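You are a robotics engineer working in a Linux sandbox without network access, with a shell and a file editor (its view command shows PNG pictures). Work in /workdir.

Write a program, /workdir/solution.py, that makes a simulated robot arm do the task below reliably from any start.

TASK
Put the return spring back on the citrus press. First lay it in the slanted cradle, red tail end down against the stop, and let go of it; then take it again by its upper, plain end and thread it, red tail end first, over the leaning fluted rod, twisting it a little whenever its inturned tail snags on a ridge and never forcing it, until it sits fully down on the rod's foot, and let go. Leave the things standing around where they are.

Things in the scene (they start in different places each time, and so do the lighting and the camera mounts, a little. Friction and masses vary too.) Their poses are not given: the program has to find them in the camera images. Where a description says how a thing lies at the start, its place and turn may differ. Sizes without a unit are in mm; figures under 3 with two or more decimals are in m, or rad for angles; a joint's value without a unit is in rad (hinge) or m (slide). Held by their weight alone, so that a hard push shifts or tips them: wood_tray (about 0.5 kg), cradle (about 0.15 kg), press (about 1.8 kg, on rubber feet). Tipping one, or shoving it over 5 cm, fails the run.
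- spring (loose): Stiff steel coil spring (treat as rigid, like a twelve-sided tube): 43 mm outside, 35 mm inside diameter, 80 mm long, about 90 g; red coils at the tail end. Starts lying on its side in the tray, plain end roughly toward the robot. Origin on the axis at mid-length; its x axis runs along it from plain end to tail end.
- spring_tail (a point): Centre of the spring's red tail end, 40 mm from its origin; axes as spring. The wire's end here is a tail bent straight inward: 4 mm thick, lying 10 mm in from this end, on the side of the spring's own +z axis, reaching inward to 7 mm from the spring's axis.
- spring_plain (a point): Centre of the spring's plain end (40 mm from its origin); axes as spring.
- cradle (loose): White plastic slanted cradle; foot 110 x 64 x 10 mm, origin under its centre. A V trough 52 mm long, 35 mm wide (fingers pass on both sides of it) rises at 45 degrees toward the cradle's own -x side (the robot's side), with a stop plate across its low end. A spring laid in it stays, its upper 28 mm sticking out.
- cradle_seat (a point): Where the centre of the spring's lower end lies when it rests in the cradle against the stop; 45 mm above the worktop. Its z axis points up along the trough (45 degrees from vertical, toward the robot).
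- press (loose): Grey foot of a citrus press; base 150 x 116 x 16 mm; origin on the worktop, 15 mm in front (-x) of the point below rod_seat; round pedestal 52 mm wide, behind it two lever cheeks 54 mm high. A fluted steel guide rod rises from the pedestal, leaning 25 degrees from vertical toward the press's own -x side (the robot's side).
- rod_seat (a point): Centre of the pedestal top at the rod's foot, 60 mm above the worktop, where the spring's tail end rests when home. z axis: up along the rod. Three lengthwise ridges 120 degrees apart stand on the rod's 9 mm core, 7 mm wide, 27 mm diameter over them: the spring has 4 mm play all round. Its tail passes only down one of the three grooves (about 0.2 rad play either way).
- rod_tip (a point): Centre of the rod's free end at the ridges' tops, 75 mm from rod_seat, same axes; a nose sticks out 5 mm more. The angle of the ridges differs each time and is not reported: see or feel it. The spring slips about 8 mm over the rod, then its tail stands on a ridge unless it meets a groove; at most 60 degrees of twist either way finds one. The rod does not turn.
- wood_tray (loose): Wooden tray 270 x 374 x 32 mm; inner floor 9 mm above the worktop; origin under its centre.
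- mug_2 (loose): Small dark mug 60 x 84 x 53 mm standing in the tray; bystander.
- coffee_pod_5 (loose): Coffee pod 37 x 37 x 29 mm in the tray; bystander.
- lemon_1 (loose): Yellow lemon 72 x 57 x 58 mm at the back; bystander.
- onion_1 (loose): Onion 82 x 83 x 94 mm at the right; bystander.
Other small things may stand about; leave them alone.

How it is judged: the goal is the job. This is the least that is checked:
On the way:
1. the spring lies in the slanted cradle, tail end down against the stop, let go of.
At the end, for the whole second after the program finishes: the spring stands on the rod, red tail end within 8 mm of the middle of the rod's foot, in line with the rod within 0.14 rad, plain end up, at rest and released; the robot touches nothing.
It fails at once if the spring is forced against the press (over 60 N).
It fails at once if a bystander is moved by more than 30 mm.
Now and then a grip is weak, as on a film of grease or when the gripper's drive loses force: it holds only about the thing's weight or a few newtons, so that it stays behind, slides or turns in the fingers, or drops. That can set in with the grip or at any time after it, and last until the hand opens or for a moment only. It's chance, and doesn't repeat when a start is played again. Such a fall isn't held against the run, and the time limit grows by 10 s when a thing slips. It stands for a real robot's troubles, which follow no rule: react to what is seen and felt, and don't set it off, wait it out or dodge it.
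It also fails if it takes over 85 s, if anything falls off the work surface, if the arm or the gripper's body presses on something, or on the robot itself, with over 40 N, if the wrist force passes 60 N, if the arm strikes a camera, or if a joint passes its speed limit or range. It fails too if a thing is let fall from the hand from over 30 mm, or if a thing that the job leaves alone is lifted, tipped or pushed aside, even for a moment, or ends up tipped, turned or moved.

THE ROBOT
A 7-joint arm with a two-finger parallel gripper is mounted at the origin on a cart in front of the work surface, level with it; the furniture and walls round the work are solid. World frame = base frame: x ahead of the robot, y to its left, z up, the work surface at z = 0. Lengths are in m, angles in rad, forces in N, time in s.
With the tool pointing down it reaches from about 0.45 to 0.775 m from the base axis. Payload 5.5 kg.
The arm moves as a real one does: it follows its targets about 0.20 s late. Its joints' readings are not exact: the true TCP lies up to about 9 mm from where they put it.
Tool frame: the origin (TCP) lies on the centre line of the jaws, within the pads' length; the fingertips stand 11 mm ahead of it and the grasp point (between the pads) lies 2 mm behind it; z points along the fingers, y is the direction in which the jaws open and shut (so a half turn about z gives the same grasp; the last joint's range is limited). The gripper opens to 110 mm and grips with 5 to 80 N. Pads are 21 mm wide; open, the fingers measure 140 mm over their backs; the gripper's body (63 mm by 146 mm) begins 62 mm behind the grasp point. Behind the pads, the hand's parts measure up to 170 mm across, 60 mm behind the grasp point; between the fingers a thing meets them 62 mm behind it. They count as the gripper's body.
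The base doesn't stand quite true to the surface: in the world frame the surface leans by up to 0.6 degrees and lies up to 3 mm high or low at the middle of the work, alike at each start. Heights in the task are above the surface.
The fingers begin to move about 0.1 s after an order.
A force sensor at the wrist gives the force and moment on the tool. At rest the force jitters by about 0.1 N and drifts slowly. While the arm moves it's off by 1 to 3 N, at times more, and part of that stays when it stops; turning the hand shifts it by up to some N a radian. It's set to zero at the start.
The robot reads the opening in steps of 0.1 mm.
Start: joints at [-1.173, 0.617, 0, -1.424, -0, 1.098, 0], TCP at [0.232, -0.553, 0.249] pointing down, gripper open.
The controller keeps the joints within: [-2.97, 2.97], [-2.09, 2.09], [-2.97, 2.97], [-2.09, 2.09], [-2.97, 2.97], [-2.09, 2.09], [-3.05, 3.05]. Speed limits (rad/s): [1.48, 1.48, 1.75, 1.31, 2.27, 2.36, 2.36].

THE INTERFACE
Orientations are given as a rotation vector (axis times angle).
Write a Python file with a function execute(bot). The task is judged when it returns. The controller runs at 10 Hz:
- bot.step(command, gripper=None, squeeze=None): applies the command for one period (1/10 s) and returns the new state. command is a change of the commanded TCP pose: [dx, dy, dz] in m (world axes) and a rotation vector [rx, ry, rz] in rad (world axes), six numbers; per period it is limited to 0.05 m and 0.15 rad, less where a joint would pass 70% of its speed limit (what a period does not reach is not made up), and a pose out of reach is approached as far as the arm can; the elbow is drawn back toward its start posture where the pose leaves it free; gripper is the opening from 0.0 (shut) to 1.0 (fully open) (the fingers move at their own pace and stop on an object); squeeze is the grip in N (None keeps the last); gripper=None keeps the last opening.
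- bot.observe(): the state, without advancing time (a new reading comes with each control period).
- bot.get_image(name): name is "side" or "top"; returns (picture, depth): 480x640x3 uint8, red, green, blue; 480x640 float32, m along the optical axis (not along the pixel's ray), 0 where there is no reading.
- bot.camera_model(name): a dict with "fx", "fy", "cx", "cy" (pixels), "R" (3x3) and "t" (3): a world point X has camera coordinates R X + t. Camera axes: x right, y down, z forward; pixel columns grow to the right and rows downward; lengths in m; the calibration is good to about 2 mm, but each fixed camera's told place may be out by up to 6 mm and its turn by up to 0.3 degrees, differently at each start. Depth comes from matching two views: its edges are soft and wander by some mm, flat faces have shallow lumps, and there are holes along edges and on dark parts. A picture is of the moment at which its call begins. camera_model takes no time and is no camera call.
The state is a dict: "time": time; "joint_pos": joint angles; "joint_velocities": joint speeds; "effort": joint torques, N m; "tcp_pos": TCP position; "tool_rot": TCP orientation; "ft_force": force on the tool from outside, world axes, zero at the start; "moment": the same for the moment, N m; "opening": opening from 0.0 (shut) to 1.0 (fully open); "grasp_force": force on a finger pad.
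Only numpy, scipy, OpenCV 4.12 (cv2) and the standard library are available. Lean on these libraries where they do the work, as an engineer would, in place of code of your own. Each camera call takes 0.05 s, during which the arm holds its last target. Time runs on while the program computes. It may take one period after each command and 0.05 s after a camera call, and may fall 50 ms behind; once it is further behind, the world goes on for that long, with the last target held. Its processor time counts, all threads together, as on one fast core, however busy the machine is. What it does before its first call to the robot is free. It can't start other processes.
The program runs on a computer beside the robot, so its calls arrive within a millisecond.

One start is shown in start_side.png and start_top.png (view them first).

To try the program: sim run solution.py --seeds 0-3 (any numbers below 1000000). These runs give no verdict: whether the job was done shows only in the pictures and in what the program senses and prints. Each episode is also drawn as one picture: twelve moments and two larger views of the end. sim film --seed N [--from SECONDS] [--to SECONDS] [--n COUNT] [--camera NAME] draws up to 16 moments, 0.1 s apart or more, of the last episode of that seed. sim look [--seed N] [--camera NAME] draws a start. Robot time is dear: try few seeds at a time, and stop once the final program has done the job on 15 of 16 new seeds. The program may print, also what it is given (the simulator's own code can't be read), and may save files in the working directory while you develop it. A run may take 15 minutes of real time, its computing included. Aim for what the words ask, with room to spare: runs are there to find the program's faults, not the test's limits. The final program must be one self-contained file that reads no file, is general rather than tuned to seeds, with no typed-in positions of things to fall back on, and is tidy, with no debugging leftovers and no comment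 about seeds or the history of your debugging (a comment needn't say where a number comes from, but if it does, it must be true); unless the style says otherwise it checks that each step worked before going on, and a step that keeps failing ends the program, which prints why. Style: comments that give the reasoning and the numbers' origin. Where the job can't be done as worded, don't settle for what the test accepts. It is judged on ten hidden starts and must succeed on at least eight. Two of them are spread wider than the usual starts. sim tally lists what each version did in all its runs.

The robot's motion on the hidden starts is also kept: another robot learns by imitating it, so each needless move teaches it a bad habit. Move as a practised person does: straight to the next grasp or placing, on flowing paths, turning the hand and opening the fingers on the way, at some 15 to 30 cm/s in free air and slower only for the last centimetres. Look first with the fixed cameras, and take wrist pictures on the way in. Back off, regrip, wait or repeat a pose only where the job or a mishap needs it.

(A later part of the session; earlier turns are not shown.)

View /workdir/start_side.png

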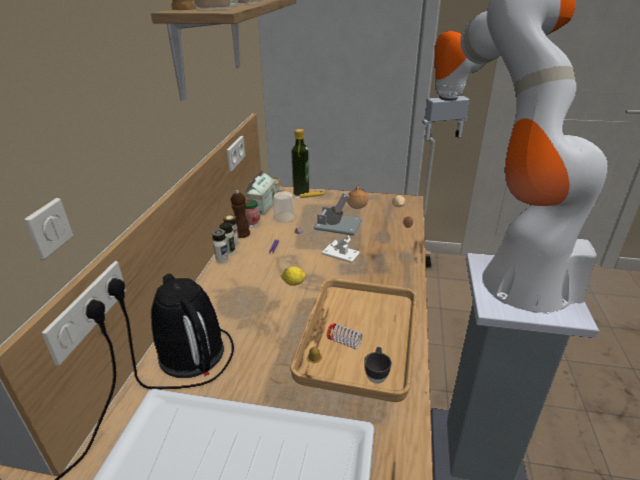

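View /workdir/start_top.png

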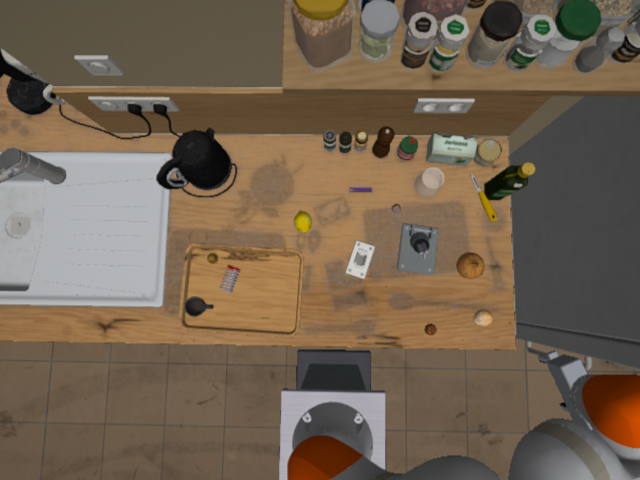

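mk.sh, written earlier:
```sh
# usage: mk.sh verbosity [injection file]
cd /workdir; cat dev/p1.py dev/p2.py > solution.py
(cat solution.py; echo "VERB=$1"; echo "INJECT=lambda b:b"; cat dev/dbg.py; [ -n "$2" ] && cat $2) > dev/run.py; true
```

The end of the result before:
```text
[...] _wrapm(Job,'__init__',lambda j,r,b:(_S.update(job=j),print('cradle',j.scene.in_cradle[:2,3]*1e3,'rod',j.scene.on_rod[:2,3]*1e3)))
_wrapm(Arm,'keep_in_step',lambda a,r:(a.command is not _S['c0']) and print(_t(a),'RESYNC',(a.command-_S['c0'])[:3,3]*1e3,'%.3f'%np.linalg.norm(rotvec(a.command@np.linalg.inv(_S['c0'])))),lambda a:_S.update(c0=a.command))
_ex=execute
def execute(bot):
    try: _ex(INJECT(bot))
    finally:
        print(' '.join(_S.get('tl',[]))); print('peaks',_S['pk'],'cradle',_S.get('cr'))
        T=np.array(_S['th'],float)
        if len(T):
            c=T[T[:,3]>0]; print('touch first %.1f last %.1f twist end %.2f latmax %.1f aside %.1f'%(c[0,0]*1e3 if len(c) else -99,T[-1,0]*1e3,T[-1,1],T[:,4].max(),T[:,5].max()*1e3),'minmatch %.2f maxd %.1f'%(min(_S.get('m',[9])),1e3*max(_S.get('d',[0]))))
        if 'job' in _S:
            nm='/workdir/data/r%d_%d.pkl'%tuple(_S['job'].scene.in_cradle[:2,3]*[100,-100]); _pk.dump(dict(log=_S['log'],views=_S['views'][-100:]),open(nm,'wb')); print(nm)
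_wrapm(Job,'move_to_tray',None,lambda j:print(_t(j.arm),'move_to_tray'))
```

```bash
cd /workdir && sh dev/mk.sh 0; sim run dev/run.py --seeds 12-16 | grep -v drawn; sed -n 345,385p dev/p1.py; awk 'length>100{print FILENAME":"FNR": "length}' dev/p1.py dev/p2.py
```

```text
seed 12: ran (20.58 s, 0.53 s of it while the program computed)
  peaks (forces smoothed over 0.04 s; joint_speed as a share of its limit): {'wrist_N': 9.02, 'joint_speed': 0.5}
  printed:
    cradle [453.5 -83. ] rod [ 602.9 -177. ]
    rod [-0.9  1.9 -0.3] 0.03 match 0.92
    The spring is on the rod's foot.
    pick@0.7 lay@5.6 take_plain_end@8.7 offer@10.2 thread@13.0 release@18.2
    peaks {'pick': 3.5, 'lay': 3.2, 'take_plain_end': 2.6, 'offer': 3.1, 'thread': 10.0, 'release': 1.7} cradle (array([-0. , -0. ,  1.1]), 0.79)
    touch first 7.7 last 73.6 twist end 0.28 latmax 1.6 aside 0.0 minmatch 0.73 maxd 1.0
    /workdir/data/r45_8.pkl
seed 13: ran (21.12 s, 0.42 s of it while the program computed)
  peaks (forces smoothed over 0.04 s; joint_speed as a share of its limit): {'wrist_N': 13.67, 'joint_speed': 0.53}
  printed:
    cradle [ 485.7 -305.3] rod [637.5 -64.3]
    rod [-2.2  0.9 -4.5] 0.04 match 0.89
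    The spring is on the rod's foot.
    pick@0.7 lay@5.8 take_plain_end@9.9 offer@11.9 thread@14.3 release@18.6
    peaks {'pick': 3.9, 'lay': 3.9, 'take_plain_end': 6.4, 'offer': 3.5, 'thread': 14.9, 'release': 2.5} cradle (array([-0.6, -0. ,  1. ]), 0.73)
    touch first 72.8 last 72.8 twist end 0.90 latmax 2.1 aside 0.0 minmatch 0.60 maxd 1.9
    /workdir/data/r48_30.pkl
seed 14: ran (22.09 s, 0.59 s of it while the program computed)
  peaks (forces smoothed over 0.04 s; joint_speed as a share of its limit): {'wrist_N': 17.37, 'joint_speed': 0.5}
  printed:
    cradle [ 664.8 -171.2] rod [462.8  51.1]
    rod [-0.7  2.2 -1.9] 0.03 match 0.92
    The spring is on the rod's foot.
    pick@0.8 lay@6.1 take_plain_end@9.8 offer@11.7 thread@14.5 release@19.7
    peaks {'pick': 3.5, 'lay': 3.5, 'take_plain_end': 6.5, 'offer': 3.6, 'thread': 18.5, 'release': 3.8} cradle (array([-0.3, -0. ,  1.2]), 0.76)
    touch first 7.0 last 73.4 twist end 0.16 latmax 3.0 aside 0.0 minmatch 0.80 maxd 1.5
    /workdir/data/r66_17.pkl
seed 15: ran (26.61 s, 0.36 s of it while the program computed)
  peaks (forces smoothed over 0.04 s; joint_speed as a share of its limit): {'wrist_N': 13.86, 'joint_speed': 0.5}
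  printed:
    cradle [ 589.2 -346.9] rod [577.3  20.5]
    rod [2.1 2.6 4.8] 0.05 match 1.08
    The spring is on the rod's foot.
    pick@0.6 lay@5.9 take_plain_end@10.2 offer@12.8 thread@15.5 release@24.1
    peaks {'pick': 4.0, 'lay': 3.7, 'take_plain_end': 3.6, 'offer': 3.5, 'thread': 15.1, 'release': 5.1} cradle (array([-1.1, -0.1,  0.4]), 0.96)
    touch first 8.6 last 75.4 twist end -0.75 latmax 8.6 aside 9.3 minmatch 0.81 maxd 5.9
    /workdir/data/r58_34.pkl
seed 16: ran (20.98 s, 0.38 s of it while the program computed)
  peaks (forces smoothed over 0.04 s; joint_speed as a share of its limit): {'wrist_N': 12.4, 'joint_speed': 0.5}
  printed:
    cradle [ 507.3 -362.9] rod [ 533.8 -108.3]
    rod [-0.7 -0.2 -2.7] 0.02 match 0.88
    The spring is on the rod's foot.
    pick@0.6 lay@5.2 take_plain_end@9.0 offer@11.5 thread@13.9 release@18.5
    peaks {'pick': 5.3, 'lay': 3.9, 'take_plain_end': 7.3, 'offer': 3.4, 'thread': 13.1, 'release': 1.9} cradle (array([0.7, 0. , 1.4]), 0.84)
    touch first 74.1 last 74.1 twist end 0.90 latmax 2.1 aside 0.0 minmatch 0.64 maxd 1.5
    /workdir/data/r50_36.pkl
5 run

        # The faces turned to the camera: far finger, near finger, then the body on top.
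        self.eye = apply(np.linalg.inv(tool), camera.eye)
        self.solids = []
        for index in ((0, 1, 2) if self.eye[1] > 0 else (1, 0, 2)):
            centre, half = boxes[index]
            faces = []
            for axis in np.flatnonzero(abs(self.eye - centre) > half + 0.01):
                quad = CORNERS[CORNERS[:, axis] == np.sign(self.eye - centre)[axis]][[0, 1, 3, 2]]
                faces.append((axis + 3 * (index == 2), apply(self.tool, centre + quad * half)))
            self.solids.append(faces)

    def colour_misfit(self, error):
        """Picture minus drawing; each kind of face takes the colour that suits it best."""
        cover = np.zeros((6, len(self.uv)), np.float32)
        for faces in self.solids:
            layer = np.zeros_like(cover)
            for kind, quad in faces:
                q = self.camera.project(quad + error)
                normal = (q[[1, 2, 3, 0]] - q)[:, ::-1] * (1, -1)
                normal /= np.linalg.norm(normal, axis=1)[:, None]
                normal *= np.sign((q[2] - q[0]) @ normal[0])
                inward = np.float32(normal) @ self.uv.T - np.float32((q * normal).sum(1))[:, None]
                step = np.tanh(inward / 0.85) / 2       # edges are blurred over about a pixel
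                layer[kind] = np.maximum(step[0] + step[2], 0) * np.maximum(step[1] + step[3], 0)
            cover = cover * (1 - layer.sum(0)) + layer
        own = self.image - self.plate * (1 - cover.sum(0))[:, None]
        weighted = cover
        for _ in range(2):
            colours = np.linalg.solve(weighted @ cover.T + 0.01 * np.eye(6), weighted @ own + 1.3)
            misfit = own - cover.T @ np.float32(colours)
            weighted = cover / (1 + np.einsum("ij,ij->i", misfit, misfit) / 300)
        return misfit.ravel()

    def depth_rows(self, error, reach=0.008):
        """Per face of the body, how far the depth readings lie from it, over their error."""
        local = (self.points - self.tool[:3, 3] - error) @ self.tool[:3, :3] - BODY_CENTRE
        sight = (self.eye - BODY_CENTRE) / np.linalg.norm(self.eye - BODY_CENTRE)
        for axis in np.flatnonzero(abs(sight) > 0.3):
            miss = np.sign(sight[axis]) * BODY_HALF[axis] - local[:, axis]
            inner = np.delete(abs(local) < BODY_HALF - 0.008, axis, axis=1).all(1)
dev/p1.py:403: 103
dev/p1.py:421: 102
dev/p1.py:497: 101
dev/p1.py:568: 102
dev/p1.py:586: 105
dev/p1.py:619: 111
dev/p1.py:647: 104
dev/p1.py:648: 107
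dev/p2.py:55: 106
dev/p2.py:134: 103
dev/p2.py:322: 101
dev/p2.py:447: 103
dev/p2.py:466: 110
dev/p2.py:472: 101
dev/p2.py:479: 105
dev/p2.py:487: 108
dev/p2.py:528: 102
dev/p2.py:552: 103
dev/p2.py:554: 108
dev/p2.py:737: 110
dev/p2.py:749: 103
dev/p2.py:760: 104
```

```bash
cd /workdir && sh dev/mk.sh 2; sim run dev/run.py --seeds 15; 
```

```text
seed 15: ran (24.71 s, 0.46 s of it while the program computed)
  peaks (forces smoothed over 0.04 s; joint_speed as a share of its limit): {'wrist_N': 17.9, 'joint_speed': 0.5}
  printed:
    cradle [ 589.2 -346.9] rod [577.3  20.5]
     4.22 hand [1.4 9.4 7.2]
     4.72 hand [-0.   7.9  5.6]
     5.97 closed [0.5 0.  0.8] lean 76.0 42.7
     8.93 hand [ 4.4 11.7  7.9]
     8.93    held [2.2 0.1 0.3] lean 76.4 match 0.77
     9.32 hand [5.2 8.6 7.5]
     9.32    held [ 3.4  0.2 -0.6] lean 76.4 match 0.95
    11.32 hand [5.3 8.  7.2]
    12.88 closed [-24.1   0.   -0.8] lean 20.1 42.7
    14.62 hand [4.  6.8 5.3]
    14.62    held [-22.3   0.4  -0.3] lean 19.0 match 0.81
    14.93 hand [3.1 8.1 5.3]
    14.93    held [-22.1   0.8  -0.6] lean 18.5 match 0.92
    15.68 d -1.5 r -4.4 tw 0.90 bend 0.00 [0. 0. 0.] [0. 0. 0.] False False 20.0
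    15.78 d -0.0 r -3.5 tw 0.90 bend 0.00 [ 0.1 -0.  -0.3] [0. 0. 0.] False False 20.0
    15.88 d 1.5 r -2.5 tw 0.90 bend 0.00 [-0.   0.3 -0.1] [0. 0. 0.] False False 20.0
    15.97 d 3.0 r -1.2 tw 0.90 bend 0.00 [-0.1  0.4  0.4] [0. 0. 0.] False False 20.0
    16.07 d 4.5 r 0.2 tw 0.90 bend 0.00 [-0.4 -0.7  0.2] [0. 0. 0.] False False 20.0
    16.18 d 5.6 r 1.7 tw 0.90 bend 0.00 [-0.1  0.3 -0.2] [0. 0. 0.] False False 20.0
    16.27 d 6.2 r 3.2 tw 0.90 bend 0.00 [ 0.4 -0.1 -0.1] [0. 0. 0.] False False 20.0
    16.38 d 6.6 r 4.5 tw 0.90 bend 0.00 [0.6 0.1 0.1] [0. 0. 0.] False False 20.0
    16.48 d 7.0 r 5.5 tw 0.90 bend 0.00 [ 0.4 -0.   0.2] [0. 0. 0.] False False 20.0
    16.57 d 7.4 r 6.1 tw 0.90 bend 0.00 [0.4 0.1 0.2] [0. 0. 0.] False False 20.0
    16.68 d 7.8 r 6.6 tw 0.90 bend 0.00 [ 0.3 -0.1 -0.1] [0. 0. 0.] False False 20.0
    16.77 d 8.2 r 7.1 tw 0.90 bend 0.00 [-0.1 -0.2 -0. ] [0. 0. 0.] False False 20.0
    16.88 d 8.6 r 7.5 tw 0.90 bend 0.00 [ 0.  -0.1 -0. ] [0. 0. 0.] False False 20.0
    16.98 d 9.0 r 7.9 tw 0.90 bend 0.00 [-0.7 -0.3  0.2] [0. 0. 0.] False False 20.0
    17.07 d 8.5 r 8.3 tw 0.84 bend 0.00 [-2.5 -0.5  0.1] [0. 0. 0.] False False 20.0
    17.18 d 8.8 r 8.6 tw 0.78 bend 0.00 [-3.  -0.1  0. ] [0. 0. 0.] False False 20.0
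    17.27 d 8.9 r 8.6 tw 0.72 bend 0.00 [-2.6 -0.  -0.6] [0. 0. 0.] False False 20.0
    17.38 d 8.8 r 8.7 tw 0.66 bend 0.00 [-4.5 -0.6 -1.9] [0. 0. 0.] False False 20.0
    17.48 d 8.6 r 8.7 tw 0.60 bend 0.00 [-7.5 -1.7 -1. ] [0. 0. 0.] False False 20.0
    17.57 d 8.5 r 8.7 tw 0.54 bend 0.00 [-7.9 -2.5 -1. ] [ 0. -0. -0.] False False 20.0
    17.68 d 8.3 r 8.6 tw 0.48 bend 0.00 [-8.9 -2.3 -0.8] [ 0. -0. -0.] False False 20.0
    17.77 d 8.1 r 8.5 tw 0.42 bend 0.00 [-11.2  -0.8  -1.4] [ 0. -0. -0.] False False 20.0
    17.88 d 8.0 r 8.4 tw 0.36 bend 0.00 [-9.8 -1.8 -0.7] [ 0. -0. -0.] False False 20.0
    17.98 d 7.9 r 8.2 tw 0.30 bend 0.00 [-9.2 -1.  -1.3] [ 0. -0. -0.] False False 20.0
    18.07 d 7.8 r 8.0 tw 0.24 bend 0.00 [-9.  -1.2 -0.3] [ 0. -0. -0.] False False 20.0
    18.18 d 7.9 r 7.9 tw 0.18 bend 0.00 [-6.5 -1.1 -1.1] [ 0. -0. -0.] False False 20.0
    18.27 d 8.0 r 7.8 tw 0.12 bend 0.00 [-4.  -1.3 -0.7] [ 0. -0. -0.] False False 20.0
    18.38 d 7.9 r 7.8 tw 0.06 bend 0.00 [-4.  -0.9 -0.5] [ 0. -0. -0.] False False 20.0
    18.48 d 7.9 r 7.9 tw -0.00 bend 0.00 [-5.7 -1.4  0.1] [ 0. -0. -0.] False False 20.0
    18.57 d 7.9 r 7.9 tw -0.06 bend 0.00 [-5.6 -0.9 -0.3] [ 0. -0. -0.] False False 20.0
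    18.68 d 7.8 r 7.9 tw -0.12 bend 0.00 [-5.8 -1.1 -0.9] [ 0. -0. -0.] False False 20.0
    18.77 d 7.8 r 7.8 tw -0.18 bend 0.00 [-6.1 -1.2  0.9] [ 0. -0. -0.] False False 20.0
    18.88 d 7.9 r 7.8 tw -0.24 bend 0.00 [-4.9 -1.2 -0.3] [ 0. -0. -0.] False False 20.0
    18.98 d 7.9 r 7.8 tw -0.30 bend 0.00 [-4.3  0.  -1.8] [ 0. -0. -0.] False False 20.0
    19.07 d 7.9 r 7.8 tw -0.36 bend 0.00 [-4.5 -2.2 -1.1] [ 0. -0. -0.] False False 20.0
    19.18 d 8.0 r 7.9 tw -0.42 bend 0.00 [-3.9 -1.1 -0.2] [ 0. -0. -0.] False False 20.0
    19.27 d 8.1 r 7.9 tw -0.48 bend 0.00 [-3.2 -1.9  0.1] [ 0. -0. -0.] False False 20.0
    19.38 d 8.2 r 7.9 tw -0.54 bend 0.00 [-2.3 -0.9 -0.7] [ 0. -0. -0.] False False 20.0
    19.48 d 8.6 r 8.0 tw -0.58 bend 0.00 [-1.2 -0.3  0.1] [ 0. -0. -0.] False False 20.0
    19.57 d 9.0 r 8.1 tw -0.62 bend 0.00 [-0.3 -0.1 -0. ] [ 0. -0. -0.] False False 20.0
    19.68 d 9.4 r 8.4 tw -0.62 bend 0.00 [ 0.4  0.6 -1.1] [ 0. -0. -0.] False False 20.0
    19.77 d 9.8 r 8.7 tw -0.62 bend 0.00 [-0.6 -0.1 -0.3] [ 0. -0. -0.] False False 20.0
    19.88 d 10.3 r 9.1 tw -0.62 bend 0.00 [-0.4  0.  -0.6] [ 0. -0. -0.] False False 20.0
    19.98 d 11.1 r 9.5 tw -0.62 bend 0.00 [ 0.3 -0.  -0.8] [ 0. -0. -0.] False False 20.0
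    20.07 d 12.3 r 9.9 tw -0.62 bend 0.00 [-0.1 -0.2 -0.4] [ 0. -0. -0.] False False 20.0
    20.07    held [-22.3   0.4  -0.3] lean 18.7 match 0.94
    20.23 d 14.0 r 10.6 tw -0.62 bend 0.00 [ 0.  -0.2 -0.2] [ 0. -0. -0.] False False 20.0
    20.23    held [-22.1   0.4  -0.5] lean 18.6 match 0.94
    20.38 d 15.9 r 11.8 tw -0.62 bend 0.00 [ 0.1 -0.3 -0.3] [ 0. -0. -0.] False False 20.0
    20.38    held [-22.4   0.4  -0.2] lean 18.4 match 0.93
    20.52 d 21.8 r 13.4 tw -0.62 bend 0.00 [ 0.2  0.  -0.6] [ 0. -0. -0.] True False 20.0
    20.52    held [-22.3   0.4  -0.6] lean 18.3 match 0.89
    20.68 d 31.7 r 15.3 tw -0.62 bend 0.00 [-0.8 -0.1 -0.1] [ 0. -0. -0.] True False 20.0
    20.68    held [-22.1   0.4  -0.4] lean 18.4 match 0.90
    20.82 d 43.7 r 19.9 tw -0.62 bend 0.00 [-1.2 -0.1 -0.8] [ 0. -0. -0.] True False 20.0
    20.82    held [-21.7   0.5  -0.4] lean 18.4 match 0.87
    20.98 d 55.7 r 28.0 tw -0.62 bend 0.00 [-0.7 -0.1  0.4] [ 0. -0. -0.] True False 20.0
    20.98    held [-21.9   0.4  -0.4] lean 18.4 match 0.88
    21.12 d 64.2 r 38.8 tw -0.62 bend 0.00 [-0.2 -0.   0.1] [ 0. -0. -0.] True False 20.0
    21.12    held [-22.    0.5  -0.1] lean 18.5 match 0.78
    21.27 d 68.5 r 50.4 tw -0.62 bend 0.00 [ 0.5 -1.  -1.2] [ 0. -0. -0.] True False 20.0
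    21.27    held [-22.6   0.4   0.3] lean 19.0 match 0.80
    21.43 d 70.6 r 60.0 tw -0.62 bend 0.00 [ 0.3 -0.1 -0.4] [ 0. -0. -0.] True False 20.0
    21.52 d 71.7 r 66.0 tw -0.62 bend 0.00 [0.9 0.2 0.1] [ 0. -0. -0.] True False 20.0
    21.62 d 72.2 r 68.5 tw -0.62 bend 0.00 [ 0.2  0.2 -0.2] [ 0. -0. -0.] True False 20.0
    21.73 d 72.6 r 70.3 tw -0.62 bend 0.00 [ 0.3 -0.4 -0.1] [ 0. -0. -0.] True False 20.0
    21.82 d 73.0 r 71.4 tw -0.62 bend 0.00 [ 0.4 -0.4 -0.3] [ 0. -0. -0.] True False 20.0
    21.93 d 73.4 r 72.1 tw -0.62 bend 0.00 [ 0.2  0.  -0.5] [ 0. -0. -0.] True False 20.0
    22.02 d 73.8 r 72.6 tw -0.62 bend 0.00 [ 0.2 -0.  -0.3] [ 0. -0. -0.] True False 20.0
    22.12 d 74.2 r 73.1 tw -0.62 bend 0.00 [ 0.  -0.3 -0.5] [ 0. -0. -0.] True False 20.0
    22.23 d 74.2 r 73.4 tw -0.62 bend 0.00 [-11.1   1.2   0.7] [ 0. -0. -0.] True False 20.0
    rod [-0.4  1.5 -3.8] 0.01 match 0.94
    The spring is on the rod's foot.
    pick@0.7 lay@6.0 take_plain_end@10.3 offer@12.9 thread@15.6 release@22.2
    peaks {'pick': 4.1, 'lay': 4.1, 'take_plain_end': 3.5, 'offer': 3.4, 'thread': 19.8, 'release': 4.3} cradle (array([-1.1, -0.1,  0.3]), 0.96)
    touch first 8.3 last 73.4 twist end -0.62 latmax 2.6 aside 0.0 minmatch 9.00 maxd 0.0
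    /workdir/data/r58_34.pkl
seed 15 drawn, picture: /workdir/pics/film_62_15.png
1 run
```

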